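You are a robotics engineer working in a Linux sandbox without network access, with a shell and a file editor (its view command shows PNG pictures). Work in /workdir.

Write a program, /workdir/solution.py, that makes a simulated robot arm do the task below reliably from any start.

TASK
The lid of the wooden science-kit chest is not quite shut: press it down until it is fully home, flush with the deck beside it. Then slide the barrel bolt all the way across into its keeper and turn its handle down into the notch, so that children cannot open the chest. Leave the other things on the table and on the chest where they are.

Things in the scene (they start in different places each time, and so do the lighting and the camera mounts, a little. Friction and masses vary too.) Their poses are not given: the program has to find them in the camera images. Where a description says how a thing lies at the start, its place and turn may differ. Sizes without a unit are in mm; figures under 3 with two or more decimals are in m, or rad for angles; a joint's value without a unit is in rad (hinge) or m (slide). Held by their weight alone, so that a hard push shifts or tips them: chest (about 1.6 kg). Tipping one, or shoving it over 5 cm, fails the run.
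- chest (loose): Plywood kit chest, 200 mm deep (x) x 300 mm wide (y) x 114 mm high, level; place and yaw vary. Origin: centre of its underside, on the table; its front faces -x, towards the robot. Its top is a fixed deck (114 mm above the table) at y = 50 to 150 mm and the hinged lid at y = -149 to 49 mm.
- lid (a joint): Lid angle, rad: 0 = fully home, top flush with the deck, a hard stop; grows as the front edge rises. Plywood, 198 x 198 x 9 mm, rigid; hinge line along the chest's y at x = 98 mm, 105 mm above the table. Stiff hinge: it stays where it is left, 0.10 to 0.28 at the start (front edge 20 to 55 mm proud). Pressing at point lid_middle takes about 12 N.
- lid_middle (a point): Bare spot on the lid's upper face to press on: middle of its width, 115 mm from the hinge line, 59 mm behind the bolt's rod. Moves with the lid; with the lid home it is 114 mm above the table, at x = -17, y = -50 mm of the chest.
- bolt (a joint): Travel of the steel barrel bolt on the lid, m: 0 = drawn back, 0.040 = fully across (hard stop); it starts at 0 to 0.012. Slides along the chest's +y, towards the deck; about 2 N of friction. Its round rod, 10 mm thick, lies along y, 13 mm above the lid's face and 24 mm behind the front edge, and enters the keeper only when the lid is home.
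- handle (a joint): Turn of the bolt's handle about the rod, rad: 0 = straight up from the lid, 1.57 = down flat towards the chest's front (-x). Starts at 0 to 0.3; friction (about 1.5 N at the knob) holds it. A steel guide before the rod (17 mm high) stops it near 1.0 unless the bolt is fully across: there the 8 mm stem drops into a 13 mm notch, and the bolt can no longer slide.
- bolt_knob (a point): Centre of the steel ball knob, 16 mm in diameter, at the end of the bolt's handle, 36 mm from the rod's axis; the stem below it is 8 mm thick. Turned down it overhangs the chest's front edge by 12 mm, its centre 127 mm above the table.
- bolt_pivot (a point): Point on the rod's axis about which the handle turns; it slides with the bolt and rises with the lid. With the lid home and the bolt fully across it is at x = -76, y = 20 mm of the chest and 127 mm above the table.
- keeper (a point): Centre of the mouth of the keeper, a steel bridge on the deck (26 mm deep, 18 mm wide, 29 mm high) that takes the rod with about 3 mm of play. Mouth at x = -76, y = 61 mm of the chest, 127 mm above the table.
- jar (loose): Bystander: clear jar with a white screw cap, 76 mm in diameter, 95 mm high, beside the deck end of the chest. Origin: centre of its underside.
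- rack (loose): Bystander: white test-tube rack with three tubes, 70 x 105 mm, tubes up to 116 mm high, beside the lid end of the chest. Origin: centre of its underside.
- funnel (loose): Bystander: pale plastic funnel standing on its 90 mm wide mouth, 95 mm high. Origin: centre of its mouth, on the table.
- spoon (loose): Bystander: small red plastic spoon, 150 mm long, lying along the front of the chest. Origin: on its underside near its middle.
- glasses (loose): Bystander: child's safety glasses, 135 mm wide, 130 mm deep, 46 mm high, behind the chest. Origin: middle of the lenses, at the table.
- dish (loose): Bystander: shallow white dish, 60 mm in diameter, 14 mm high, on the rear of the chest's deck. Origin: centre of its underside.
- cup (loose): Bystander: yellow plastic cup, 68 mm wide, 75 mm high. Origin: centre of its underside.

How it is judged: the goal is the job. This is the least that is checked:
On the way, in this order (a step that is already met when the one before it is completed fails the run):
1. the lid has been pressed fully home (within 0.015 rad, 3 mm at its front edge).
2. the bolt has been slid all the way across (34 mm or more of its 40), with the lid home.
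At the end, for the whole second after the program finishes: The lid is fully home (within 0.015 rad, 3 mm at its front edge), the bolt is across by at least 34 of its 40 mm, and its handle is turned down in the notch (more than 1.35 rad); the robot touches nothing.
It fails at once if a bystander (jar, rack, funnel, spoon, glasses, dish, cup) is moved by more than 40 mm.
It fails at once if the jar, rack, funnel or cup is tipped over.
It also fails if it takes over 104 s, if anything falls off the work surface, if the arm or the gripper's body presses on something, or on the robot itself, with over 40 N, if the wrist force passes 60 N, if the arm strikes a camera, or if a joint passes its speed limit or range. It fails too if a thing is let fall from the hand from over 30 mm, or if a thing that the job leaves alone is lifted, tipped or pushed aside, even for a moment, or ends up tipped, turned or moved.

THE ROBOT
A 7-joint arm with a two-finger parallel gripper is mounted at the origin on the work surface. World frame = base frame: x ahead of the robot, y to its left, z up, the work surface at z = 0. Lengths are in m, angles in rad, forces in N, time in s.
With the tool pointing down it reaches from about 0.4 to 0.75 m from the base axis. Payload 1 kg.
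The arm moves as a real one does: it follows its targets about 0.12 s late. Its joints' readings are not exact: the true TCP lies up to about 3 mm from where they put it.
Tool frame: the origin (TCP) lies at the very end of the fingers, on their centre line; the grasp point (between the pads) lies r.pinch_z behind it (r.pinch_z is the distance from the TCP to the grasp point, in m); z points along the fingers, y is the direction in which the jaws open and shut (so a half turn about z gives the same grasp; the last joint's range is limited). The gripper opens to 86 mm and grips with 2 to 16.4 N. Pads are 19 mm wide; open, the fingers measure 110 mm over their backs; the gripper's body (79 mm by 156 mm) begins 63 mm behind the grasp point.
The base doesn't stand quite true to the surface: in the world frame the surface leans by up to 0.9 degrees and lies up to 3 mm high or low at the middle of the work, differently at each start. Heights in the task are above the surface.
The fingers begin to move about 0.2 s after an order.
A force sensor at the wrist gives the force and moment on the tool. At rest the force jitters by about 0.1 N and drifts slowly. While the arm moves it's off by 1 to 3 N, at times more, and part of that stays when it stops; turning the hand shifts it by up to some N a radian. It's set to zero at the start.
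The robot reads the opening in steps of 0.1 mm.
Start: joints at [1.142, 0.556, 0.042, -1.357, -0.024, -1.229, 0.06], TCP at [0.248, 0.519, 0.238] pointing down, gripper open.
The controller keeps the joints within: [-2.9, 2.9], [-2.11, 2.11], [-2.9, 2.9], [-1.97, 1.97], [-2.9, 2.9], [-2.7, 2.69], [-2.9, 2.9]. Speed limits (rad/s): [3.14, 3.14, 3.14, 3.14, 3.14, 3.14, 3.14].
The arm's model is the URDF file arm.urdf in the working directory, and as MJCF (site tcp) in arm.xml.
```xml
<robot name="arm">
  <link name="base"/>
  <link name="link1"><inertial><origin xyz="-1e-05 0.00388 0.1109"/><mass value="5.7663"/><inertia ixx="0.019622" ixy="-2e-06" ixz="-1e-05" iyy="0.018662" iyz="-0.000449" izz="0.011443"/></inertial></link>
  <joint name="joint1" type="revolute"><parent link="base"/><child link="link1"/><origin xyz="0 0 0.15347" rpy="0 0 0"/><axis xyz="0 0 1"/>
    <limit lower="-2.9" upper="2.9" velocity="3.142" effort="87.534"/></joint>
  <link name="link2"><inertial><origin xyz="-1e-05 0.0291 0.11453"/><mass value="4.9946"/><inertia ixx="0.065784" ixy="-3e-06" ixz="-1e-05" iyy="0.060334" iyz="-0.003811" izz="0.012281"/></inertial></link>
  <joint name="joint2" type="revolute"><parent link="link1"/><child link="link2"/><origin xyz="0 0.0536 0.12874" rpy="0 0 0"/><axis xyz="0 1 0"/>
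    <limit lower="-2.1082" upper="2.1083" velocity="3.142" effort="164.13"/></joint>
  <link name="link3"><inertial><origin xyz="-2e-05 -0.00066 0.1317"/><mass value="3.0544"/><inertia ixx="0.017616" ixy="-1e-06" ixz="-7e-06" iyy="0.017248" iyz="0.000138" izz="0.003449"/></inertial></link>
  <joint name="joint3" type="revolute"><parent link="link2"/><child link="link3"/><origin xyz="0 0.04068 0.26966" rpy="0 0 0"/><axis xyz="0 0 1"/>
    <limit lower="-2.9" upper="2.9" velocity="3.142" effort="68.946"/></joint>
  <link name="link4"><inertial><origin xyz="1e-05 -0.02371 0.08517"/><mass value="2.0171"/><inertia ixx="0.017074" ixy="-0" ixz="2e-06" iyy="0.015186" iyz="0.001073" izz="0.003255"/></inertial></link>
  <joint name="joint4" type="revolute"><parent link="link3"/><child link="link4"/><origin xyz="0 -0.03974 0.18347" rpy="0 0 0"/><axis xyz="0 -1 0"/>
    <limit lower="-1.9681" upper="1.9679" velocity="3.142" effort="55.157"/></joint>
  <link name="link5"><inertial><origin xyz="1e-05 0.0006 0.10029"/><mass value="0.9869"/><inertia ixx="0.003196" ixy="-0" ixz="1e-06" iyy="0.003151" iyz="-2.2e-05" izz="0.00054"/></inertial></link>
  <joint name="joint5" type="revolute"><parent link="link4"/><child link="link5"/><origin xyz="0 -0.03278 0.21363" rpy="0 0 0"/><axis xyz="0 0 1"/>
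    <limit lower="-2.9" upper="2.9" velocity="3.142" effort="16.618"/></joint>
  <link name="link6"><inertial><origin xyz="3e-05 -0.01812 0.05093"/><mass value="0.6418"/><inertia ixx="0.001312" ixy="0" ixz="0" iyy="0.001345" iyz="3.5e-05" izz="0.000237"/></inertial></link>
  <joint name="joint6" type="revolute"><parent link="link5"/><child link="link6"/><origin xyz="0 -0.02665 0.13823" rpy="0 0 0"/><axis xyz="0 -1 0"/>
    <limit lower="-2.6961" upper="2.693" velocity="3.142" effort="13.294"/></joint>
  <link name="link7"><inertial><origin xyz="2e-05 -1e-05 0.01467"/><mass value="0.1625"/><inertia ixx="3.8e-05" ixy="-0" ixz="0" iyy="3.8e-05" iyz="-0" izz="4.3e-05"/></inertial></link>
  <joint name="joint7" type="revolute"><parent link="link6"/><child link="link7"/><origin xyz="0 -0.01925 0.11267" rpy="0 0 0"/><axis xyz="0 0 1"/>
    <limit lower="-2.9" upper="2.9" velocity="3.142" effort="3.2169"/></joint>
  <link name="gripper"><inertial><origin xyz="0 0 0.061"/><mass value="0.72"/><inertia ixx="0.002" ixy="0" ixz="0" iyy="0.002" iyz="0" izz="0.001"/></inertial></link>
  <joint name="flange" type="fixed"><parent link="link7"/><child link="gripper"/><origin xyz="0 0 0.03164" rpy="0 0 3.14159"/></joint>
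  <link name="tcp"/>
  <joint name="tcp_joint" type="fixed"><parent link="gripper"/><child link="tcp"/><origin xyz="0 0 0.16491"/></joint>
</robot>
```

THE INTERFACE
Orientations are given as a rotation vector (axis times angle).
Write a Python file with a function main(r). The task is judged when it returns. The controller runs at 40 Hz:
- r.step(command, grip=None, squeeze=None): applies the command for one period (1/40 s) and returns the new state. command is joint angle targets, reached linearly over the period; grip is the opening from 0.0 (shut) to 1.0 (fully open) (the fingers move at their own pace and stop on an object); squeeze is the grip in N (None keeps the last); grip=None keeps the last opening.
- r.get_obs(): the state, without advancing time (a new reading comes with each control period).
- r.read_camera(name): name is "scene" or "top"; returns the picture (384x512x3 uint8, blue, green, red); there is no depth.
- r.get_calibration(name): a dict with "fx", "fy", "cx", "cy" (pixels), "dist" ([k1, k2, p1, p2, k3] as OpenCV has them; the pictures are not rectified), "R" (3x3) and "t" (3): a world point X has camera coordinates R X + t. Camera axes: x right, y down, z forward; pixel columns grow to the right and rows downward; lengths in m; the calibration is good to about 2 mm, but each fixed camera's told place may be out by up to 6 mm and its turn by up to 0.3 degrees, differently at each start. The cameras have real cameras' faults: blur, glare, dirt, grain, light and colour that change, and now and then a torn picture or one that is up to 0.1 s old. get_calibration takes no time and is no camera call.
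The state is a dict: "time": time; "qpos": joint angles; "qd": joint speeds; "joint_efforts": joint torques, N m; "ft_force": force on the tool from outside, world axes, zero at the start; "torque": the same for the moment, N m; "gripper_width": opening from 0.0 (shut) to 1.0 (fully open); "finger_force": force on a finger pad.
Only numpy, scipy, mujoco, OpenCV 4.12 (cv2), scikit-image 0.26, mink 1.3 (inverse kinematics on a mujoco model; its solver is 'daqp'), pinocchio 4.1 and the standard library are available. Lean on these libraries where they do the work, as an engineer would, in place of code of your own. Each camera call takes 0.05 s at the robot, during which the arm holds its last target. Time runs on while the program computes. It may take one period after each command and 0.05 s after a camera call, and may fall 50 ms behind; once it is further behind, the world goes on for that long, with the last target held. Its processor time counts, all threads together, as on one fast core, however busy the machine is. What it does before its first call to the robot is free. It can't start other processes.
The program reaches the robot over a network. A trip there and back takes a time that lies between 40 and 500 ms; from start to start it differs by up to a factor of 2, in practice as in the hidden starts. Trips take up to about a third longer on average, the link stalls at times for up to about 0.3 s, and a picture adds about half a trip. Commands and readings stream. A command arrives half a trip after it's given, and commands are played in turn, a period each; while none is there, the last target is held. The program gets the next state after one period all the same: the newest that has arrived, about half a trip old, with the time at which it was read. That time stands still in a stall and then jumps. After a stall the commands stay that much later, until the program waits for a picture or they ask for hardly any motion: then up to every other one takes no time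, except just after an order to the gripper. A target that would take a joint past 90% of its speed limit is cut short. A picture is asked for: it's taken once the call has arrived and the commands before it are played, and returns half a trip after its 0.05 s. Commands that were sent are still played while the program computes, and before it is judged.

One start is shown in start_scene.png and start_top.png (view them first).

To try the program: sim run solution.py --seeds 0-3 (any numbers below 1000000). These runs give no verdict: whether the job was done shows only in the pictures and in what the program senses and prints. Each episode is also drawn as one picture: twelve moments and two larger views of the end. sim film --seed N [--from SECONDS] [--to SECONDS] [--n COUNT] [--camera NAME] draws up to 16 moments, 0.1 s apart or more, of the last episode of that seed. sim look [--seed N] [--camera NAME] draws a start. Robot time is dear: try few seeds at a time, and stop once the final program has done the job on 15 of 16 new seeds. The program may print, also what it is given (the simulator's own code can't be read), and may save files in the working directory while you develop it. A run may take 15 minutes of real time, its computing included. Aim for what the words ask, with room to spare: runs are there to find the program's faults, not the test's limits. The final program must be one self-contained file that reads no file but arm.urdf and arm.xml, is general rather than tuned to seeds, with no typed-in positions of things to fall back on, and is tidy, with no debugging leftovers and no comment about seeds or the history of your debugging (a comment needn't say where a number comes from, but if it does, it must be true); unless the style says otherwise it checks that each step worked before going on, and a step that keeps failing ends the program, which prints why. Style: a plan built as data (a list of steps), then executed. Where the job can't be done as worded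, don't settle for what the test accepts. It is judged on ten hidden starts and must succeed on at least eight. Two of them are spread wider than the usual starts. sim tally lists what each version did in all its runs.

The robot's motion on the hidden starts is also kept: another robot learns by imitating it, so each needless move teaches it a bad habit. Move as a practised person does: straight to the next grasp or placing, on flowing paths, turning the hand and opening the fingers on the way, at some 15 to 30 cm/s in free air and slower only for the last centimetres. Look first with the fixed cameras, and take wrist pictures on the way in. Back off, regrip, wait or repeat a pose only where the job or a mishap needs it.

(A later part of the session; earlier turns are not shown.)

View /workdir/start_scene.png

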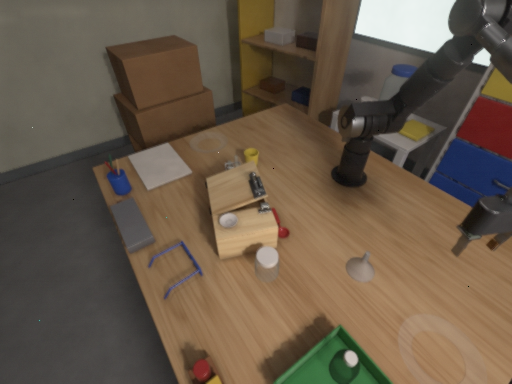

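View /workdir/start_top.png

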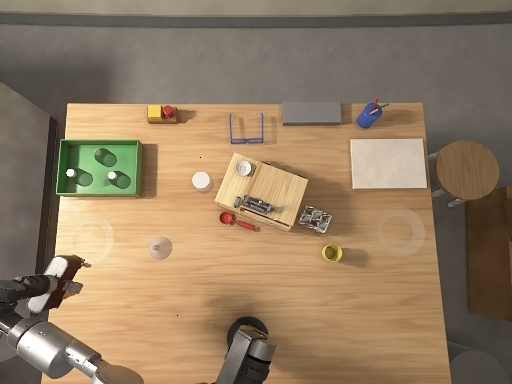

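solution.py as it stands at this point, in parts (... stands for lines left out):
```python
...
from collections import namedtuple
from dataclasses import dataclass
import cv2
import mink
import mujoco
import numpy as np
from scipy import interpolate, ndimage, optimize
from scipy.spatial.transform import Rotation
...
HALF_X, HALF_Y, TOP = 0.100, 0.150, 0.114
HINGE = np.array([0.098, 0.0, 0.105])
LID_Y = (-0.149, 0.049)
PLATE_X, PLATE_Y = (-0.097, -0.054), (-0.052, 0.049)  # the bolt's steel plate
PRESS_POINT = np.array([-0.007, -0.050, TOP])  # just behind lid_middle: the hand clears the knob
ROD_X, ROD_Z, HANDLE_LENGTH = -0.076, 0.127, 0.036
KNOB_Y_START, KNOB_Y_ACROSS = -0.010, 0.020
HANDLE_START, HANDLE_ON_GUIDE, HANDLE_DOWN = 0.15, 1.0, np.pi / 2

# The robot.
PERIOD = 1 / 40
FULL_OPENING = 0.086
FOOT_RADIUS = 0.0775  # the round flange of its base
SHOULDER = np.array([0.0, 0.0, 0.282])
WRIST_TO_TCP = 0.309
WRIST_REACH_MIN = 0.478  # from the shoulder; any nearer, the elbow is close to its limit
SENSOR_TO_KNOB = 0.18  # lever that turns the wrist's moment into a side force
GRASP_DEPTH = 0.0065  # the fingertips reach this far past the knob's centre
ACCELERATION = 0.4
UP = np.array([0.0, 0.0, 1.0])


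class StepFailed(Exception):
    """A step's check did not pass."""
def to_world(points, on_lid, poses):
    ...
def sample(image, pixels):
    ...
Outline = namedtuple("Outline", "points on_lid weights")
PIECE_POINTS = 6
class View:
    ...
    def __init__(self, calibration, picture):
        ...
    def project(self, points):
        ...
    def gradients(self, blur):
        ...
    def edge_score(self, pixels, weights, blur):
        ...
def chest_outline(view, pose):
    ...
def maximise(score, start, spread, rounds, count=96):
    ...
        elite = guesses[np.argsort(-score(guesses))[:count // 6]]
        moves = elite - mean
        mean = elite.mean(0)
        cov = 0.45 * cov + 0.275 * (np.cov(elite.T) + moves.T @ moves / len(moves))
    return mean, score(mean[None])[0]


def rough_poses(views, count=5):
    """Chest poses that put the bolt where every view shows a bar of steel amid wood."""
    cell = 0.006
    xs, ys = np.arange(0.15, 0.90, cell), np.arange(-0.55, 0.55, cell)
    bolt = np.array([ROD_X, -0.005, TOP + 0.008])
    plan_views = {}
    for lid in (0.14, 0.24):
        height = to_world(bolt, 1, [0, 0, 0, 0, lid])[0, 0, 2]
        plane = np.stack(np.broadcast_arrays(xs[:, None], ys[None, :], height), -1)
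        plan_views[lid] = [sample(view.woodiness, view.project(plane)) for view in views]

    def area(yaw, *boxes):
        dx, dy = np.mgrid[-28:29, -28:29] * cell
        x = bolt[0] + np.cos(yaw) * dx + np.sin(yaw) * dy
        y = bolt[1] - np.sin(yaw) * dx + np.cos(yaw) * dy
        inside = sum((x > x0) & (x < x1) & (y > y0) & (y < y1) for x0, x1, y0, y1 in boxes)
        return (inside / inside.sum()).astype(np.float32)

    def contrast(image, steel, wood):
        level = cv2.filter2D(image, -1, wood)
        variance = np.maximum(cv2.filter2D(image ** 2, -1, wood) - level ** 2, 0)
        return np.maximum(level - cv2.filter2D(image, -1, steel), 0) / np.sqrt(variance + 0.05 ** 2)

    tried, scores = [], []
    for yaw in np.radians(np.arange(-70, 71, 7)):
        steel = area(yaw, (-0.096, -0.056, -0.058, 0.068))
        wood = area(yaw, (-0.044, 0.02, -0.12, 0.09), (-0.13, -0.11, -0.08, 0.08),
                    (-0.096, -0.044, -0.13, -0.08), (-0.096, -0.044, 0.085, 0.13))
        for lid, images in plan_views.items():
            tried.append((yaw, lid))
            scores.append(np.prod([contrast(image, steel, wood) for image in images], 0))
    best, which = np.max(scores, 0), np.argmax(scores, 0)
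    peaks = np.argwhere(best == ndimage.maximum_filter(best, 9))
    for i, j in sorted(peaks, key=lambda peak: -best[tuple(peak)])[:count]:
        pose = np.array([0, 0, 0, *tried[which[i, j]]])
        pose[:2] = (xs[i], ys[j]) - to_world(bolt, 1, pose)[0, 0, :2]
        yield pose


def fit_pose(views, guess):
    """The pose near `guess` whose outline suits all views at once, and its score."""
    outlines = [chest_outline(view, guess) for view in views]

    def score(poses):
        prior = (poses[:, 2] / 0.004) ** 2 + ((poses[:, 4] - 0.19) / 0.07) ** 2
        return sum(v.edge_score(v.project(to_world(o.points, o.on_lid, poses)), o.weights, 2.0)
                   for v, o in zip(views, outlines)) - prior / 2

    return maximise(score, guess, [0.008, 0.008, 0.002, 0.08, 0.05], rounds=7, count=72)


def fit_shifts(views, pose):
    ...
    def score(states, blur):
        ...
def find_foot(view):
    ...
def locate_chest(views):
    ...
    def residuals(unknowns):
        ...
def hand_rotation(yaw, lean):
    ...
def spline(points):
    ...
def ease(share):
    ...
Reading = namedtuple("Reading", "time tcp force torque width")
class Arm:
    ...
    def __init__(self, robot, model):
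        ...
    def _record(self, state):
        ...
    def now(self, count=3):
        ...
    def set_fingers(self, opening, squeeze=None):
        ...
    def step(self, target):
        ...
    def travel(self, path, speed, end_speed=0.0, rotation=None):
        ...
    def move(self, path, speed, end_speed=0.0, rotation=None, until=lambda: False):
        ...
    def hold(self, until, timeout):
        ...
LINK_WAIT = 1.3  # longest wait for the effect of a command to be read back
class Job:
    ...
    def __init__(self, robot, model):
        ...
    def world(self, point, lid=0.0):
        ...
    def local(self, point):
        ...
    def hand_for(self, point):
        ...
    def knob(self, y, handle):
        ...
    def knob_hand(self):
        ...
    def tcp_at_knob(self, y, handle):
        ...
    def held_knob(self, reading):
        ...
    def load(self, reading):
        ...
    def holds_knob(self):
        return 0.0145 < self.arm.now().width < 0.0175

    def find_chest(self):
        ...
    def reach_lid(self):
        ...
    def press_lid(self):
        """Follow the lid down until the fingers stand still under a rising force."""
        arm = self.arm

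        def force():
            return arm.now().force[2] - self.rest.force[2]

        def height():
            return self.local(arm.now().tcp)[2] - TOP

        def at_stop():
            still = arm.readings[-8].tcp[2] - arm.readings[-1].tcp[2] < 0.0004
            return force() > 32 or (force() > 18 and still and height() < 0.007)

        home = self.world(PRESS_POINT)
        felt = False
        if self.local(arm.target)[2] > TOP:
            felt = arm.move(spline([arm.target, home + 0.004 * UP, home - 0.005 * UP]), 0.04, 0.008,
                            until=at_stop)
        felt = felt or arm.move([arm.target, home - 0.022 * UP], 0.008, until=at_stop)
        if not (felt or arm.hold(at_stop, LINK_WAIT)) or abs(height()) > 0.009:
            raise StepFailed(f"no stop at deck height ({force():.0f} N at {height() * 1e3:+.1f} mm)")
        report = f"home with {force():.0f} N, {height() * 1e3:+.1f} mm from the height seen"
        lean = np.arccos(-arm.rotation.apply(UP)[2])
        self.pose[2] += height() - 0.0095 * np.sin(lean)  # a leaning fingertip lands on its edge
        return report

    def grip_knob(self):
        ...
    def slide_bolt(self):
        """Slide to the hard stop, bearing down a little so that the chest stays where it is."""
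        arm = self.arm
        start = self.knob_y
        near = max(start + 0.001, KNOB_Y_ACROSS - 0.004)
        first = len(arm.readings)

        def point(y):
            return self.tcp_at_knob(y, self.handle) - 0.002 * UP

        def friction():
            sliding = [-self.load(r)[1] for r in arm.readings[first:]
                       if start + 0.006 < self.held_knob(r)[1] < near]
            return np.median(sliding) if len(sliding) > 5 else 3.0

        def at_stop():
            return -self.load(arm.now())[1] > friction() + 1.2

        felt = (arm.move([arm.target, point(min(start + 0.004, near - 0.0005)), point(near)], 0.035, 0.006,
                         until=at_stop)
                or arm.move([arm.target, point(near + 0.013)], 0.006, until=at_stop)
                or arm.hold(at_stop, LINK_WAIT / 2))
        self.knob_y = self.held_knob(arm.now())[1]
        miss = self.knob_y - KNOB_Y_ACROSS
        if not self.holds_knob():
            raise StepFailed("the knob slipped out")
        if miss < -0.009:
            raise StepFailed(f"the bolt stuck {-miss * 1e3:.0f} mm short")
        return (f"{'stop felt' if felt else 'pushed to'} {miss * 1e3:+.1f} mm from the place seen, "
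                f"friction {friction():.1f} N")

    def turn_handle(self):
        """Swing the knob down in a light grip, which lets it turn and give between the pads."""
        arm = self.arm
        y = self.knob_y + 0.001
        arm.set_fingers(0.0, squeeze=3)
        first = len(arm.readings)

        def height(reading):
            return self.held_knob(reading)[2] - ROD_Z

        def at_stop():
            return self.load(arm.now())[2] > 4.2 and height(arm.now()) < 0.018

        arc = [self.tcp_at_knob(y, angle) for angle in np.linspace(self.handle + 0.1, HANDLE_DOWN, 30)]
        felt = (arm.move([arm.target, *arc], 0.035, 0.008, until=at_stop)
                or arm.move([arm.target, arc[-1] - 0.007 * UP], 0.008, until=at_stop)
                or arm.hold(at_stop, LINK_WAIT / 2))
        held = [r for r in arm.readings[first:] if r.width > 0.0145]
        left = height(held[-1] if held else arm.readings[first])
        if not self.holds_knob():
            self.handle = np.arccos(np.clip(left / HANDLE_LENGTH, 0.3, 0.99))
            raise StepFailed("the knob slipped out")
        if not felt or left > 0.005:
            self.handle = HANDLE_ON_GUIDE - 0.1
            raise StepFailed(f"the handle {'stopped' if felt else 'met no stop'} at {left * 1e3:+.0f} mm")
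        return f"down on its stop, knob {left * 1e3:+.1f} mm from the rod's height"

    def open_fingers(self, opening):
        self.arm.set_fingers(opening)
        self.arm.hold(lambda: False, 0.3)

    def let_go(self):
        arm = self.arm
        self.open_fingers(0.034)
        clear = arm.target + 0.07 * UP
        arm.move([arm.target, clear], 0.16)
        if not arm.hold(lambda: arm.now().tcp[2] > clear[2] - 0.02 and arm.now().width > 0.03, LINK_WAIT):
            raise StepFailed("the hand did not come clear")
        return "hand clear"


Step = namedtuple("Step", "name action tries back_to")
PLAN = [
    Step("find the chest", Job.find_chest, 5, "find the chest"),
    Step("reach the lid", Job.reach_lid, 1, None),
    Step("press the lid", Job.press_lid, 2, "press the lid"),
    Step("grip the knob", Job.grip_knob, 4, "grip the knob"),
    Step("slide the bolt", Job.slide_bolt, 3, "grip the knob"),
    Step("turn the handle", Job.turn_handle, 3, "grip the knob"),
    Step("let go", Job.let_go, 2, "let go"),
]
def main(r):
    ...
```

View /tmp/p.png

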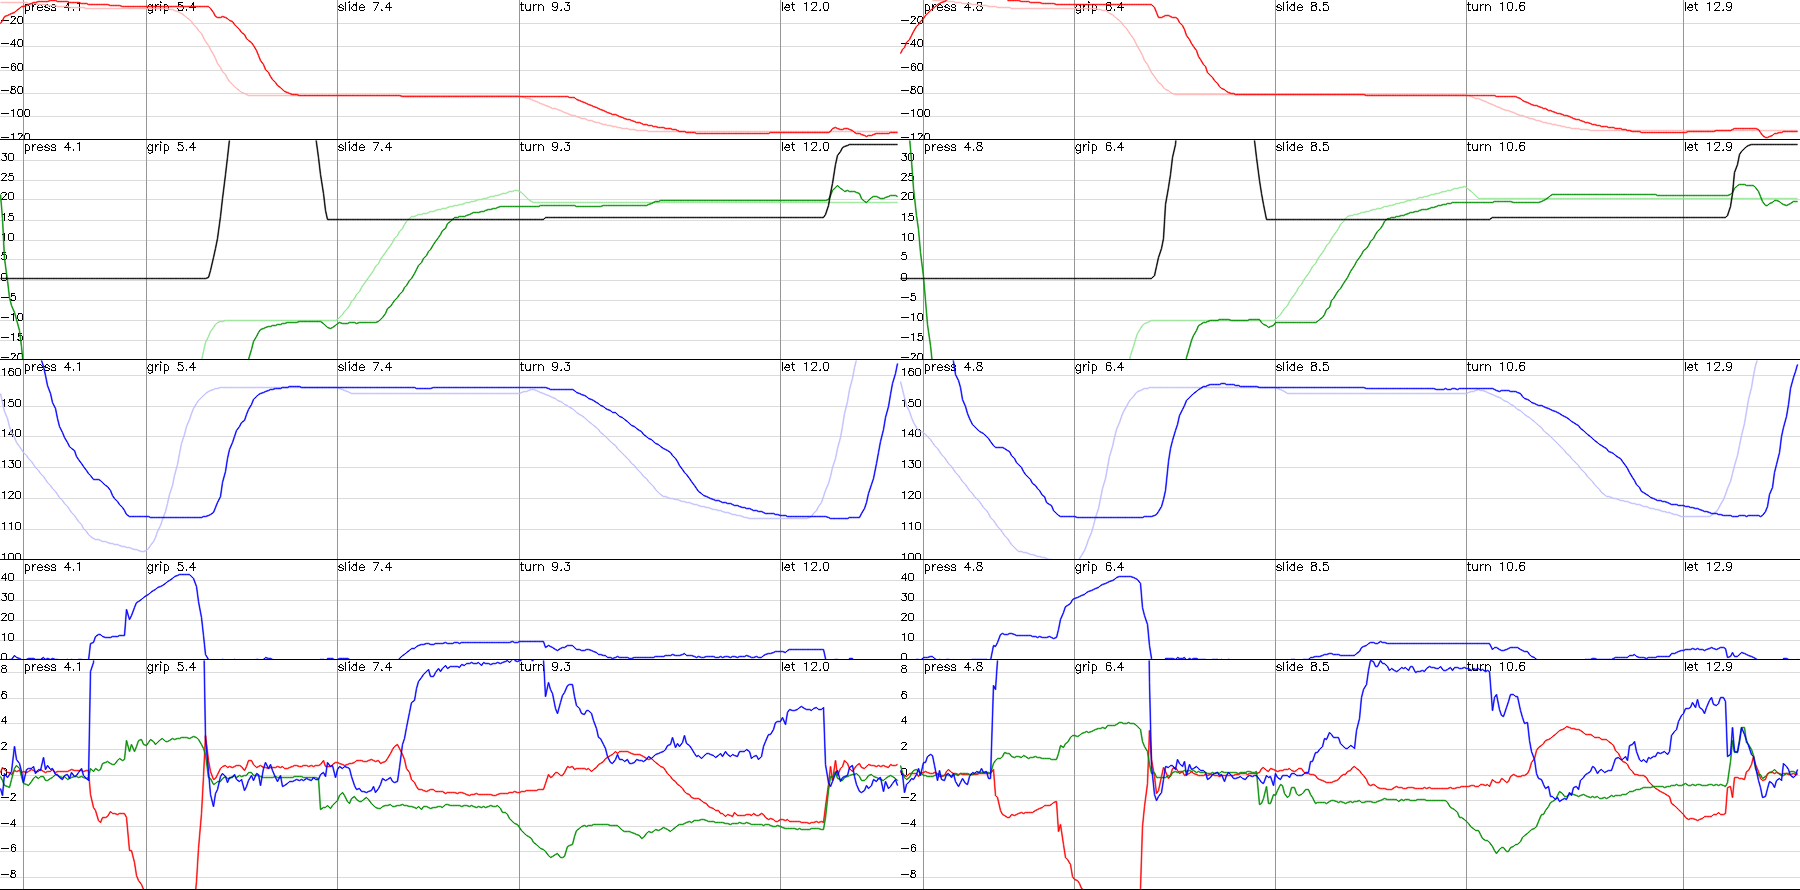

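```bash
cd /workdir; cat > t9.py <<'E'
import pickle,glob,time,sys
from multiprocessing import Pool
from solution import *
np.set_printoptions(precision=3,suppress=True,linewidth=200)
cv2.setNumThreads(1)
def aug(im,rng):
    g=np.exp(rng.uniform(-.35,.35))*np.exp(rng.normal(0,.08,3))
    a=im*g; yy,xx=np.mgrid[:384,:512]
    a=a+rng.uniform(0,70)*np.exp(-((xx-rng.uniform(180,320))**2+(yy-rng.uniform(150,260))**2)/2/60**2)[...,None]
    return (a+rng.normal(0,rng.uniform(0,7),a.shape)).clip(0,255).astype(np.uint8)
def one(f):
    d=pickle.load(open(f,'rb'));rng=np.random.default_rng(int(f[6:8]));out=[]
    ref=locate_chest([View(d['cal'][n],d[n][0]) for n in('top','scene')])[0]
    for k in range(20):
        V=[View(d['cal'][n],aug(d[n][k%2],rng)) for n in('top','scene')]
        p,q,m=locate_chest(V); e=np.linalg.norm((to_world([-.08,0,.16],0,p)-to_world([-.08,0,.16],0,ref))[0,0,:2])
        out.append((e,q,m))
        if e>.0025 or q<.85:
            print(f,k,'err',(p-ref),'q %.2f m %.1f'%(q,m))
            if e>.03:
                for g in rough_poses(V): a,s=fit_pose(V,g); print('    ',g,a,round(s))
    return out
with Pool(4) as P: o=np.vstack(P.map(one,sorted(glob.glob('data/s*.pkl'))))
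print(np.percentile(o,[0,5,50,95,99,100],axis=0))
E
OMP_NUM_THREADS=1 python t9.py
```

```text
data/s09.pkl 3 err [-0.13  -0.457 -0.    -0.56   0.205] q 0.61 m 2.0
     [ 0.523 -0.545  0.     0.     0.24 ] [ 0.533 -0.516  0.001  0.193  0.134] 87
     [ 0.409 -0.553  0.    -0.122  0.24 ] [ 0.425 -0.526  0.001 -0.383  0.321] 91
     [ 0.794  0.413  0.    -0.977  0.14 ] [ 0.79   0.404  0.001 -1.005  0.174] 46
     [0.894 0.135 0.    0.122 0.24 ] [0.901 0.131 0.002 0.075 0.171] 54
     [ 0.545 -0.256  0.    -1.222  0.14 ] [ 0.531 -0.257 -0.003 -1.395  0.266] 72
data/s09.pkl 19 err [-0.008 -0.006 -0.004 -0.014 -0.026] q 1.09 m 4.1
data/s12.pkl 7 err [ 0.261  0.257  0.001 -0.911 -0.091] q 0.70 m 3.4
     [ 0.485 -0.154  0.    -1.222  0.14 ] [ 0.472 -0.167  0.001 -1.14   0.173] 57
     [ 0.397 -0.545  0.     0.     0.24 ] [ 0.4   -0.523  0.001 -0.099  0.201] 73
     [ 0.755  0.386  0.    -1.222  0.14 ] [ 0.749  0.364 -0.    -1.035  0.133] 75
     [ 0.517 -0.149  0.     0.     0.24 ] [ 0.522 -0.179 -0.     0.261  0.108] 68
     [ 0.951 -0.016  0.     0.489  0.24 ] [ 0.916 -0.002  0.004  0.429  0.237] 68
data/s12.pkl 19 err [-0.074 -0.627  0.003 -0.18   0.261] q 0.62 m 4.9
     [ 0.403 -0.545  0.     0.     0.24 ] [ 0.422 -0.536  0.001 -0.46   0.321] 81
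     [ 0.755  0.386  0.    -1.222  0.14 ] [ 0.749  0.364  0.    -1.048  0.12 ] 73
     [ 0.517 -0.155  0.     0.     0.24 ] [ 0.52  -0.175  0.001  0.224  0.149] 63
     [ 0.601 -0.025  0.    -0.489  0.24 ] [ 0.619 -0.039 -0.    -0.75   0.182] 58
     [ 0.277  0.089  0.    -0.122  0.24 ] [ 0.272  0.109  0.    -0.22   0.188] 59
data/s13.pkl 6 err [ 0.157  0.098 -0.001  0.141 -0.022] q 0.53 m 1.7
     [ 0.597 -0.163  0.    -0.855  0.14 ] [ 0.573 -0.182  0.001 -1.349  0.106] 52
     [ 0.762  0.19   0.    -0.122  0.14 ] [ 0.781  0.194  0.    -0.219  0.14 ] 60
     [ 0.326 -0.481  0.     1.222  0.14 ] [ 0.298 -0.484 -0.001  1.63   0.112] 55
     [ 0.801  0.431  0.    -0.367  0.14 ] [ 0.8    0.419 -0.001 -0.333  0.158] 58
     [ 0.398 -0.325  0.    -0.977  0.14 ] [ 0.389 -0.342  0.001 -1.107  0.162] 44
data/s01.pkl 15 err [ 0.054  0.427 -0.006 -1.209  0.066] q 0.57 m 6.6
     [ 0.641  0.392  0.    -1.222  0.14 ] [ 0.641  0.412  0.001 -1.047  0.153] 77
     [0.732 0.535 0.    0.    0.14 ] [ 0.739  0.546  0.001 -0.592  0.228] 68
     [0.888 0.561 0.    0.122 0.24 ] [0.864 0.541 0.002 0.203 0.158] 57
     [ 0.391 -0.553  0.    -0.122  0.24 ] [ 0.426 -0.558  0.002 -0.714  0.221] 72
     [0.45  0.397 0.    1.222 0.24 ] [ 0.445  0.391 -0.     1.215  0.2  ] 45
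data/s11.pkl 1 err [ 0.435 -0.285  0.001  0.89   0.092] q 0.63 m 3.5
     [ 0.955 -0.041  0.     0.367  0.24 ] [ 0.931 -0.071  0.     0.526  0.249] 51
     [ 0.53  -0.263  0.    -0.611  0.14 ] [ 0.542 -0.26  -0.002 -1.027  0.133] 53
     [ 0.498 -0.033  0.    -0.489  0.14 ] [ 0.496 -0.042 -0.    -0.33   0.126] 78
     [ 0.955 -0.299  0.     0.367  0.24 ] [ 0.927 -0.333  0.     0.542  0.188] 89
     [ 0.414 -0.537  0.     0.122  0.24 ] [ 0.456 -0.528 -0.    -0.234  0.283] 77
data/s11.pkl 4 err [ 0.432 -0.271 -0.001  0.823  0.17 ] q 0.53 m 2.5
     [ 0.498 -0.033  0.    -0.489  0.14 ] [ 0.494 -0.044 -0.    -0.34   0.113] 75
     [ 0.758  0.383  0.    -0.977  0.14 ] [ 0.757  0.351 -0.001 -1.27   0.058] 42
     [ 0.683  0.431  0.    -1.1    0.24 ] [ 0.668  0.437  0.002 -0.954  0.236] 37
     [ 0.949 -0.299  0.     0.367  0.24 ] [ 0.927 -0.316  0.002  0.49   0.226] 82
     [0.732 0.541 0.    0.    0.14 ] [ 0.736  0.544  0.001 -0.439  0.207] 46
data/s11.pkl 7 err [ 0.006 -0.     0.002  0.     0.001] q 0.81 m 3.3
data/s11.pkl 17 err [ 0.436 -0.289 -0.002  0.905  0.121] q 0.63 m 3.6
     [ 0.498 -0.033  0.    -0.489  0.14 ] [ 0.496 -0.043 -0.    -0.333  0.121] 81
     [ 0.53  -0.263  0.    -0.611  0.14 ] [ 0.537 -0.27  -0.    -1.008  0.1  ] 53
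     [ 0.951 -0.034  0.     0.489  0.24 ] [ 0.937 -0.042 -0.     0.557  0.173] 54
     [ 0.955 -0.299  0.     0.367  0.24 ] [ 0.928 -0.321  0.001  0.531  0.197] 89
     [ 0.898  0.097  0.    -1.222  0.24 ] [ 0.886  0.114  0.001 -0.894  0.232] 35
data/s08.pkl 0 err [ 0.002  0.002  0.001 -0.005  0.004] q 1.18 m 2.1
data/s08.pkl 2 err [ 0.486 -0.507  0.007 -0.645  0.022] q 0.91 m 4.1
     [0.467 0.188 0.    0.367 0.14 ] [ 0.469  0.204 -0.     0.572  0.233] 106
     [ 0.958 -0.025  0.     0.244  0.24 ] [ 0.944 -0.045  0.002  0.058  0.341] 72
     [0.54  0.277 0.    0.    0.14 ] [ 0.528  0.269 -0.001 -0.212  0.1  ] 77
     [ 0.958 -0.301  0.     0.244  0.24 ] [ 0.946 -0.305  0.003 -0.07   0.287] 108
     [ 0.386  0.311  0.    -0.977  0.14 ] [ 0.382  0.318 -0.001 -0.942  0.055] 66
data/s08.pkl 3 err [ 0.485 -0.504  0.008 -0.65   0.018] q 0.89 m 4.6
     [ 0.958 -0.301  0.     0.244  0.24 ] [ 0.946 -0.305  0.002 -0.085  0.303] 104
     [0.817 0.073 0.    0.    0.24 ] [0.808 0.106 0.    0.095 0.298] 63
     [ 0.326 -0.481  0.     1.222  0.14 ] [ 0.356 -0.521  0.001  0.927  0.003] 61
     [0.516 0.334 0.    0.977 0.14 ] [ 0.532  0.354 -0.001  1.155  0.107] 57
     [ 0.692  0.419  0.    -0.977  0.14 ] [ 0.685  0.436 -0.    -0.955  0.215] 67
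data/s08.pkl 6 err [ 0.484 -0.505  0.007 -0.645  0.042] q 1.01 m 3.7
     [0.469 0.19  0.    0.489 0.14 ] [0.469 0.204 0.    0.569 0.227] 108
     [ 0.958 -0.031  0.     0.244  0.24 ] [ 0.947 -0.049  0.002  0.033  0.324] 76
     [ 0.958 -0.301  0.     0.244  0.24 ] [ 0.946 -0.305  0.004 -0.085  0.289] 114
     [0.54  0.277 0.    0.    0.14 ] [ 0.528  0.271 -0.001 -0.22   0.106] 79
     [ 0.665  0.398  0.    -1.222  0.14 ] [ 0.636  0.398  0.    -0.862  0.166] 79
data/s08.pkl 7 err [ 0.485 -0.504  0.008 -0.652  0.025] q 0.93 m 4.1
     [0.469 0.196 0.    0.489 0.14 ] [ 0.468  0.203 -0.001  0.568  0.234] 107
     [ 0.958 -0.025  0.     0.244  0.24 ] [ 0.945 -0.035  0.003  0.06   0.338] 71
     [ 0.958 -0.301  0.     0.244  0.24 ] [ 0.946 -0.304  0.003 -0.079  0.303] 108
     [0.54  0.271 0.    0.    0.14 ] [ 0.53   0.27   0.    -0.242  0.122] 76
     [ 0.326 -0.481  0.     1.222  0.14 ] [ 0.359 -0.519  0.001  0.945 -0.015] 59
data/s08.pkl 9 err [ 0.485 -0.504  0.007 -0.648  0.026] q 0.86 m 4.1
     [0.467 0.194 0.    0.367 0.14 ] [ 0.469  0.203 -0.001  0.569  0.241] 102
     [ 0.958 -0.025  0.     0.244  0.24 ] [ 0.946 -0.031  0.002  0.053  0.324] 67
     [ 0.958 -0.301  0.     0.244  0.24 ] [ 0.946 -0.306  0.004 -0.081  0.294] 102
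     [ 0.326 -0.481  0.     1.222  0.14 ] [ 0.355 -0.518  0.     0.456  0.043] 57
     [ 0.692  0.419  0.    -0.977  0.14 ] [ 0.684  0.436  0.001 -0.966  0.22 ] 63
data/s08.pkl 12 err [ 0.483 -0.512  0.005 -0.654  0.045] q 0.99 m 2.9
     [0.469 0.196 0.    0.489 0.14 ] [ 0.468  0.203 -0.001  0.57   0.237] 104
     [ 0.958 -0.031  0.     0.244  0.24 ] [ 0.952 -0.056  0.003  0.013  0.282] 75
     [ 0.958 -0.301  0.     0.244  0.24 ] [ 0.946 -0.307  0.002 -0.08   0.287] 112
     [0.54  0.277 0.    0.    0.14 ] [ 0.528  0.27  -0.001 -0.222  0.108] 75
     [ 0.671  0.398  0.    -1.222  0.14 ] [ 0.637  0.409  0.002 -0.688  0.127] 72
data/s08.pkl 14 err [ 0.483 -0.5    0.007 -0.649  0.046] q 0.95 m 3.2
     [0.467 0.188 0.    0.367 0.14 ] [ 0.468  0.203 -0.001  0.568  0.239] 108
     [ 0.958 -0.031  0.     0.244  0.24 ] [ 0.951 -0.046  0.004  0.014  0.293] 74
     [ 0.958 -0.301  0.     0.244  0.24 ] [ 0.946 -0.306  0.001 -0.073  0.275] 110
     [0.54  0.277 0.    0.    0.14 ] [ 0.53   0.27  -0.002 -0.244  0.123] 79
     [ 0.692  0.419  0.    -0.977  0.14 ] [ 0.683  0.436  0.    -0.961  0.225] 67
data/s08.pkl 15 err [ 0.483 -0.508  0.008 -0.651  0.033] q 0.86 m 4.2
     [0.469 0.196 0.    0.489 0.14 ] [ 0.468  0.203 -0.001  0.567  0.232] 102
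     [ 0.958 -0.025  0.     0.244  0.24 ] [ 0.945 -0.037  0.002  0.057  0.331] 73
     [ 0.958 -0.301  0.     0.244  0.24 ] [ 0.948 -0.303  0.002 -0.055  0.286] 107
     [0.54  0.283 0.    0.    0.14 ] [ 0.528  0.268 -0.002 -0.211  0.107] 74
     [ 0.386  0.311  0.    -0.977  0.14 ] [ 0.382  0.317 -0.    -0.943  0.05 ] 66
data/s08.pkl 17 err [ 0.484 -0.504  0.007 -0.653  0.03 ] q 0.95 m 4.1
     [0.467 0.194 0.    0.367 0.14 ] [ 0.468  0.203 -0.001  0.57   0.238] 107
     [ 0.958 -0.025  0.     0.244  0.24 ] [ 0.944 -0.038  0.002  0.052  0.343] 72
     [ 0.958 -0.301  0.     0.244  0.24 ] [ 0.946 -0.305  0.003 -0.08   0.264] 108
     [ 0.326 -0.481  0.     1.222  0.14 ] [ 0.352 -0.517  0.001  0.957  0.015] 56
     [0.54  0.277 0.    0.    0.14 ] [ 0.528  0.27  -0.002 -0.22   0.116] 79
[[0.    0.529 1.157]
 [0.    0.933 1.4  ]
 [0.    1.21  2.12 ]
 [0.19  1.479 3.307]
 [0.656 1.53  4.188]
 [0.66  1.581 6.649]]
```

```bash
cd /workdir; python - <<'E'
s=open('solution.py').read()
def rep(a,b):
    global s
    assert s.count(a)==1,a
    s=s.replace(a,b)
rep('def rough_poses(views, count=5):\n    """Chest poses that put the bolt where every view shows a bar of steel amid wood."""',
    'def rough_poses(views, count=8):\n    """Chest poses that put the bolt within reach, where the views show a bar of steel amid wood."""')
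rep("np.arange(0.15, 0.90, cell), np.arange(-0.55, 0.55, cell)","np.arange(0.15, REACH[1], cell), np.arange(-0.5, 0.5, cell)")
rep("scores.append(np.prod([contrast(image, steel, wood) for image in images], 0))","scores.append(np.prod([0.5 + contrast(image, steel, wood) for image in images], 0))")
rep("    peaks = np.argwhere(best == ndimage.maximum_filter(best, 9))\n",
"""    radius = np.hypot(xs[:, None], ys[None, :])
    peaks = np.argwhere((best == ndimage.maximum_filter(best, 9)) & (radius > REACH[0]) & (radius < REACH[1]))
""")
rep("FULL_OPENING = 0.086\n","FULL_OPENING = 0.086\nREACH = (0.28, 0.76)  # from the base axis, with the hand leaning if need be\n")
rep("""    outlines = [chest_outline(view, guess) for view in views]
""","""    outlines = [chest_outline(view, guess) for view in views]
    chance = 0.5 * sum(o.weights.sum() for o in outlines)  # what wood grain and clutter score
""")
rep("for v, o in zip(views, outlines)) - prior / 2","for v, o in zip(views, outlines)) - chance - prior / 2")
# press
rep("""            still = arm.readings[-8].tcp[2] - arm.readings[-1].tcp[2] < 0.0004
            return force() > 32 or (force() > 18 and still and height() < 0.007)""",
"""            still = arm.readings[-5].tcp[2] - arm.readings[-1].tcp[2] < 0.0002
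            return force() > 30 or (force() > 17 and still and height() < 0.010)""")
rep("""spline([arm.target, home + 0.004 * UP, home - 0.005 * UP]), 0.04, 0.008,
                            until=at_stop)""","""spline([arm.target, home + 0.006 * UP, home]), 0.04, 0.006, until=at_stop)""")
rep("home - 0.022 * UP], 0.008,","home - 0.022 * UP], 0.006,")
rep("abs(height()) > 0.009","abs(height()) > 0.012")
# slide / turn
rep("self.handle) - 0.002 * UP","self.handle) - 0.0015 * UP")
rep("GRASP_DEPTH = 0.0065","GRASP_DEPTH = 0.006")
rep("""        arm.set_fingers(0.0, squeeze=3)
        first = len(arm.readings)
""","""        first = len(arm.readings)
""")
rep("""        arc = [self.tcp_at_knob(y, angle) for angle in np.linspace(self.handle + 0.1, HANDLE_DOWN, 30)]
        felt = (arm.move([arm.target, *arc], 0.035, 0.008, until=at_stop)
                or arm.move([arm.target, arc[-1] - 0.007 * UP], 0.008, until=at_stop)
""","""        arc = [self.tcp_at_knob(y, angle) for angle in np.linspace(self.handle + 0.15, HANDLE_DOWN, 30)]
        arm.move([arm.target, arc[0] + 0.001 * UP], 0.035, 0.035)  # stop bearing down first
        arm.set_fingers(0.0, squeeze=3)
        felt = (arm.move([arm.target, *arc[3:]], 0.035, 0.007, until=at_stop)
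                or arm.move([arm.target, arc[-1] - 0.007 * UP], 0.007, until=at_stop)
""")
rep("""        self.open_fingers(0.034)
        clear = arm.target + 0.07 * UP
        arm.move([arm.target, clear], 0.16)
""","""        arm.set_fingers(0.034)
        off_edge = arm.target - 0.003 * self.axes[:, 0]
        clear = off_edge + 0.07 * UP
        arm.move([arm.target, off_edge], 0.011, 0.011)  # takes as long as the fingers need to part
        arm.move([off_edge, clear], 0.16)
""")
open('solution.py','w').write(s)
E
OMP_NUM_THREADS=1 python t9.py | grep -v '^    '; cat solution.py wrap_tail.py > dev.py; sim run dev.py --seeds 0,6,8,11 || true; python plot.py -4 -3 -2 -1
```

View /tmp/p.png

```text
data/s06.pkl 1 err [-0.002 -0.    -0.     0.015 -0.003] q 1.07 m 4.0
data/s06.pkl 10 err [ 0.005  0.001  0.003  0.003 -0.037] q 1.03 m 2.3
data/s12.pkl 19 err [ 0.033  0.171 -0.002  2.05   0.086] q 0.71 m 6.5
data/s09.pkl 0 err [-0.008 -0.005 -0.004 -0.013 -0.021] q 1.12 m 4.5
data/s09.pkl 14 err [-0.008 -0.007 -0.004 -0.012 -0.029] q 1.05 m 4.3
data/s09.pkl 18 err [-0.009 -0.005 -0.005 -0.019 -0.008] q 1.07 m 4.6
data/s09.pkl 19 err [-0.008 -0.006 -0.003 -0.014 -0.026] q 1.09 m 4.1
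data/s11.pkl 1 err [ 0.006 -0.     0.002 -0.003  0.004] q 0.81 m 3.5
data/s11.pkl 4 err [-0.    -0.     0.     0.003 -0.003] q 0.78 m 1.8
data/s11.pkl 7 err [ 0.005 -0.     0.002  0.     0.002] q 0.82 m 3.3
data/s11.pkl 17 err [ 0.006  0.001  0.002 -0.001  0.008] q 0.84 m 3.6
[[0.    0.713 1.158]
 [0.    0.998 1.412]
 [0.    1.214 2.092]
 [0.002 1.479 3.112]
 [0.01  1.53  4.282]
 [0.16  1.58  6.487]]
seed 0: ran (13.02 s, 0.58 s of it while the program computed)
  peaks (forces smoothed over 0.04 s; joint_speed as a share of its limit): {'wrist_N': 28.97, 'joint_speed': 0.18}
  printed:
    /workdir/dev.py:452: RuntimeWarning: invalid value encountered in arccos
      lean = np.arccos(-arm.rotation.apply(UP)[2])
    find the chest: at (0.564, -0.027), yaw -0.36, lid 0.24 (edges 1.41, misfit 2.6)
    reach the lid: above the lid
    press the lid: home with 17 N, +2.9 mm from the height seen
    grip the knob failed: the fingers shut to 10.9 mm, not on the knob
    grip the knob failed: the fingers shut to 10.4 mm, not on the knob
    grip the knob failed: the fingers shut to 10.4 mm, not on the knob
    grip the knob failed: the fingers shut to 10.4 mm, not on the knob
    giving up: could not grip the knob
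seed 6: ran (14.78 s, 0.63 s of it while the program computed)
  peaks (forces smoothed over 0.04 s; joint_speed as a share of its limit): {'wrist_N': 28.85, 'joint_speed': 0.18}
  printed:
    find the chest: at (0.531, 0.042), yaw 0.01, lid 0.30 (edges 1.22, misfit 3.0)
    reach the lid: above the lid
    press the lid: home with 21 N, +6.5 mm from the height seen
    grip the knob: held, fingers 15.2 mm apart
    slide the bolt: stop felt -3.5 mm from the place seen, friction 2.1 N
    turn the handle: down on its stop, knob -3.1 mm from the rod's height
    let go: hand clear
    the chest is shut and bolted
seed 8: ran (13.53 s, 0.65 s of it while the program computed)
  peaks (forces smoothed over 0.04 s; joint_speed as a share of its limit): {'wrist_N': 37.37, 'joint_speed': 0.18}
  printed:
    /workdir/dev.py:452: RuntimeWarning: invalid value encountered in arccos
      lean = np.arccos(-arm.rotation.apply(UP)[2])
    find the chest: at (0.463, 0.204), yaw 0.58, lid 0.27 (edges 1.31, misfit 2.5)
    reach the lid: above the lid
    press the lid: home with 17 N, +4.2 mm from the height seen
    grip the knob failed: the fingers shut to 13.8 mm, not on the knob
    grip the knob failed: the fingers shut to 13.8 mm, not on the knob
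    grip the knob failed: the fingers shut to 13.8 mm, not on the knob
    grip the knob failed: the fingers shut to 13.8 mm, not on the knob
    giving up: could not grip the knob
seed 11: ran (21.68 s, 0.66 s of it while the program computed)
  peaks (forces smoothed over 0.04 s; joint_speed as a share of its limit): {'wrist_N': 29.48, 'joint_speed': 0.24}
  printed:
    find the chest: at (0.494, -0.038), yaw -0.34, lid 0.11 (edges 1.14, misfit 1.8)
    reach the lid: above the lid
    press the lid: home with 17 N, -2.5 mm from the height seen
    grip the knob: held, fingers 15.2 mm apart
    slide the bolt: stop felt -0.4 mm from the place seen, friction 2.2 N
    turn the handle failed: the handle stopped at +17 mm
    grip the knob failed: the fingers shut to 0.4 mm, not on the knob
    grip the knob failed: the fingers shut to 0.4 mm, not on the knob
    grip the knob failed: the fingers shut to 0.4 mm, not on the knob
    grip the knob failed: the fingers shut to 0.4 mm, not on the knob
    giving up: could not grip the knob
seed 0 drawn, picture: /workdir/pics/film_23_0.png
seed 6 drawn, picture: /workdir/pics/film_23_6.png
seed 8 drawn, picture: /workdir/pics/film_23_8.png
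seed 11 drawn, picture: /workdir/pics/film_23_11.png
4 run
/workdir/plot.py:11: RuntimeWarning: invalid value encountered in cast
  im=np.full((H,W,3),255,np.uint8);Y=lambda v:((hi-np.asarray(v))/(hi-lo)*H).astype(int)
```

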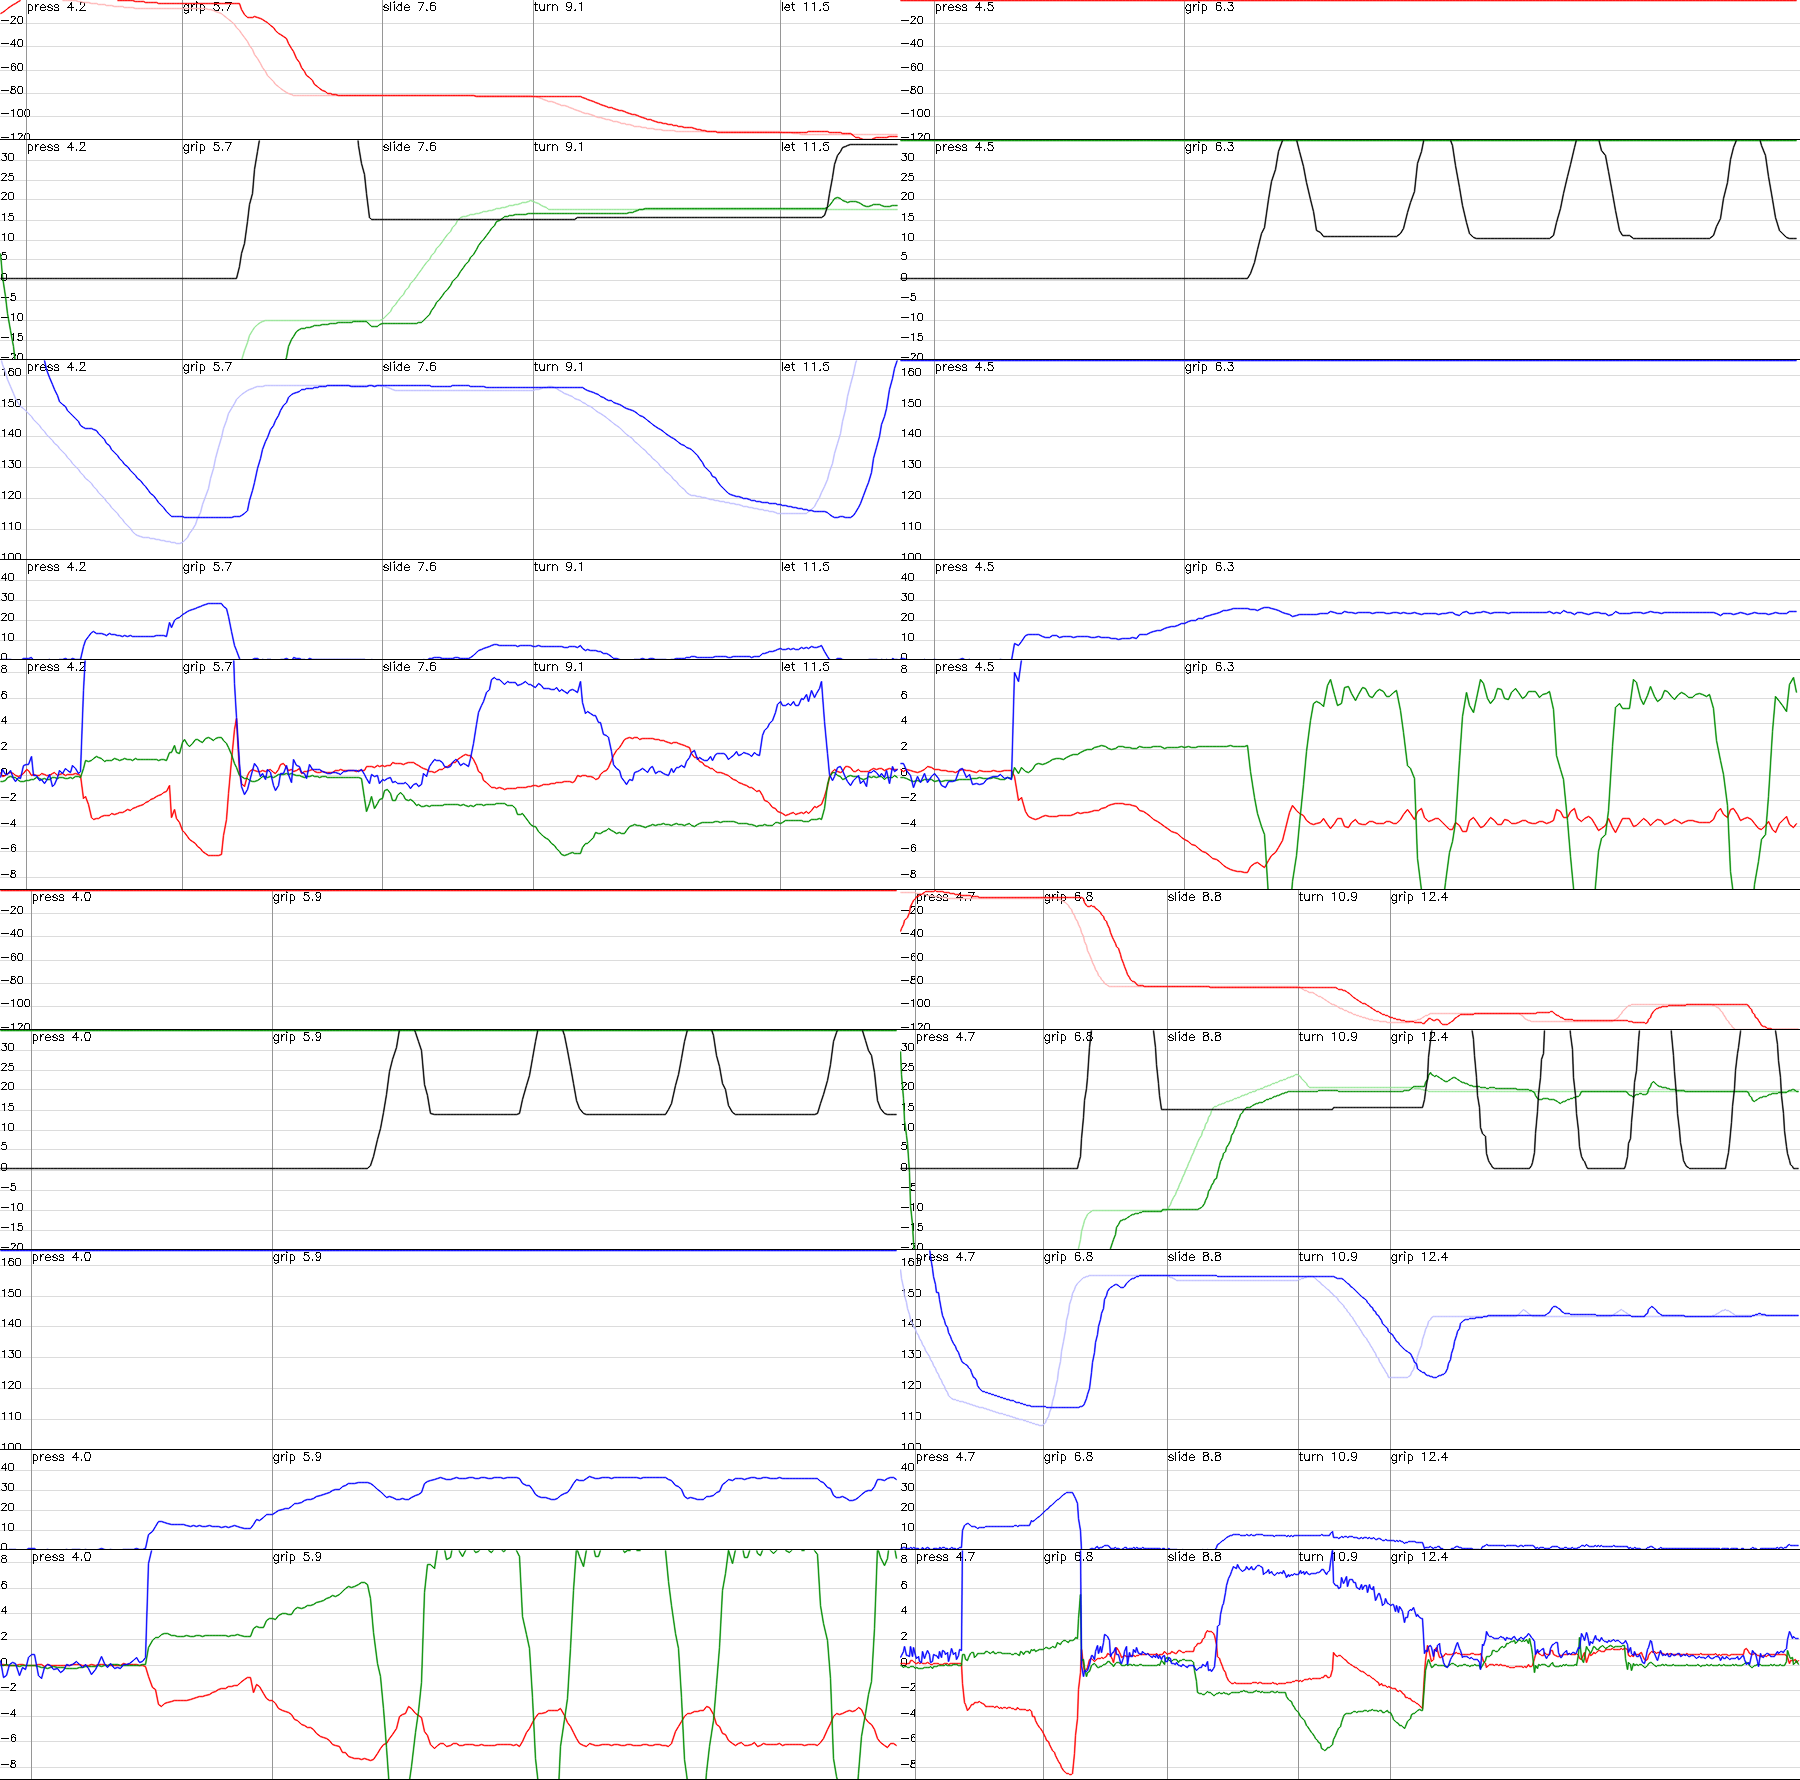

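```bash
cd /workdir; python - <<'E'
s=open('solution.py').read()
def rep(a,b):
    global s
    assert s.count(a)==1,a
    s=s.replace(a,b)
rep("""        lean = np.arccos(-arm.rotation.apply(UP)[2])
        self.pose[2] += height() - 0.0095 * np.sin(lean)  # a leaning fingertip lands on its edge
""","""        edge_drop = PAD_WIDTH / 2 * abs(arm.rotation.apply([1, 0, 0])[2])  # of a leaning fingertip
        self.pose[2] += height() - edge_drop
""")
rep("FULL_OPENING = 0.086\n","FULL_OPENING, PAD_WIDTH = 0.086, 0.019\n")
a=s.index('    def turn_handle'); b=s.index('    def open_fingers')
s=s[:a]+'''    def turn_handle(self):
        """Swing the knob down in a light grip, which lets it turn and give between the pads."""
        arm = self.arm
        first = len(arm.readings)

        def angle(reading):
            x, _, z = self.held_knob(reading)
            return np.arctan2(self.rod_x - x, z - ROD_Z)

        def resistance(reading):
            return self.load(reading) @ [np.cos(angle(reading)), 0, np.sin(angle(reading))]

        def at_stop():
            return angle(arm.now()) > 1.4 and resistance(arm.now()) > 4.0

        angles = np.linspace(min(self.handle + 0.15, 1.5), HANDLE_DOWN, 30)
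        arc = [self.tcp_at_knob(self.knob_y, a) for a in angles]
        arm.move([arm.target, arc[0] + 0.001 * UP], 0.035, 0.035)  # stop bearing down first
        arm.set_fingers(0.0, squeeze=3)
        felt = (arm.move([arm.target, *arc[3:]], 0.035, 0.007, until=at_stop)
                or arm.move([arm.target, arc[-1] - 0.006 * UP], 0.007, until=at_stop)
                or arm.hold(at_stop, LINK_WAIT))
        held = [r for r in arm.readings[first - 1:] if r.width > KNOB_WIDTH[0]]
        past_guide = [resistance(r) for r in held if 1.15 < angle(r) < 1.35]
        if past_guide and np.median(past_guide) > 3.6:
            self.handle = HANDLE_ON_GUIDE
            raise StepFailed("the stem came down on the guide, not in the notch")
        if not (felt and self.holds_knob()):
            self.handle = np.clip(angle(held[-1]), self.handle, 1.45)
            raise StepFailed("no stop was felt" if self.holds_knob() else "the knob slipped out")
        return (f"on its stop with the hand at {angle(arm.now()):.2f} rad, "
                f"{np.median(past_guide or [0]):.1f} N through the notch")

'''+s[b:]
rep("return 0.0145 < self.arm.now().width < 0.0175","return KNOB_WIDTH[0] < self.arm.now().width < KNOB_WIDTH[1]")
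rep("HANDLE_START, HANDLE_ON","KNOB_WIDTH = (0.0145, 0.0175)  # finger openings that mean a good hold\nHANDLE_START, HANDLE_ON")
open('solution.py','w').write(s)
E
cat > t10.py <<'E'
exec(open('t9.py').read().split('def one')[0])
import solution
f='data/s09.pkl';d=pickle.load(open(f,'rb'));rng=np.random.default_rng(9)
V=[View(d['cal'][n],aug(d[n][0],rng)) for n in('top','scene')]
pose,_=max((fit_pose(V,g) for g in rough_poses(V)),key=lambda f:f[1]);print(pose,fit_shifts(V,pose))
V0=[View(d['cal'][n],d[n][0]) for n in('top','scene')]
p0,_=max((fit_pose(V0,g) for g in rough_poses(V0)),key=lambda f:f[1]);print(p0,fit_shifts(V0,p0),fit_shifts(V,p0))
print([find_foot(v) for v in V],[find_foot(v) for v in V0])
E
python t10.py
```

```text
[ 0.541 -0.068 -0.001  0.16   0.185] (array([ 0.541, -0.068, -0.001,  0.153,  0.199]), array([[-0.234,  0.351],
       [-0.064,  0.534]]), np.float64(1.120795303225809))
[ 0.549 -0.063  0.001  0.183  0.236] (array([ 0.549, -0.063,  0.001,  0.166,  0.219]), array([[ 0.253, -1.088],
       [ 1.453, -0.301]]), np.float64(1.3057369908451606)) (array([ 0.549, -0.063,  0.001,  0.167,  0.207]), array([[ 0.483, -0.872],
       [ 1.499, -0.487]]), np.float64(1.1456674249865788))
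[array([251.02 , 340.002]), array([350.739, 175.938])] [array([251.   , 340.138]), array([350.71 , 175.945])]
```

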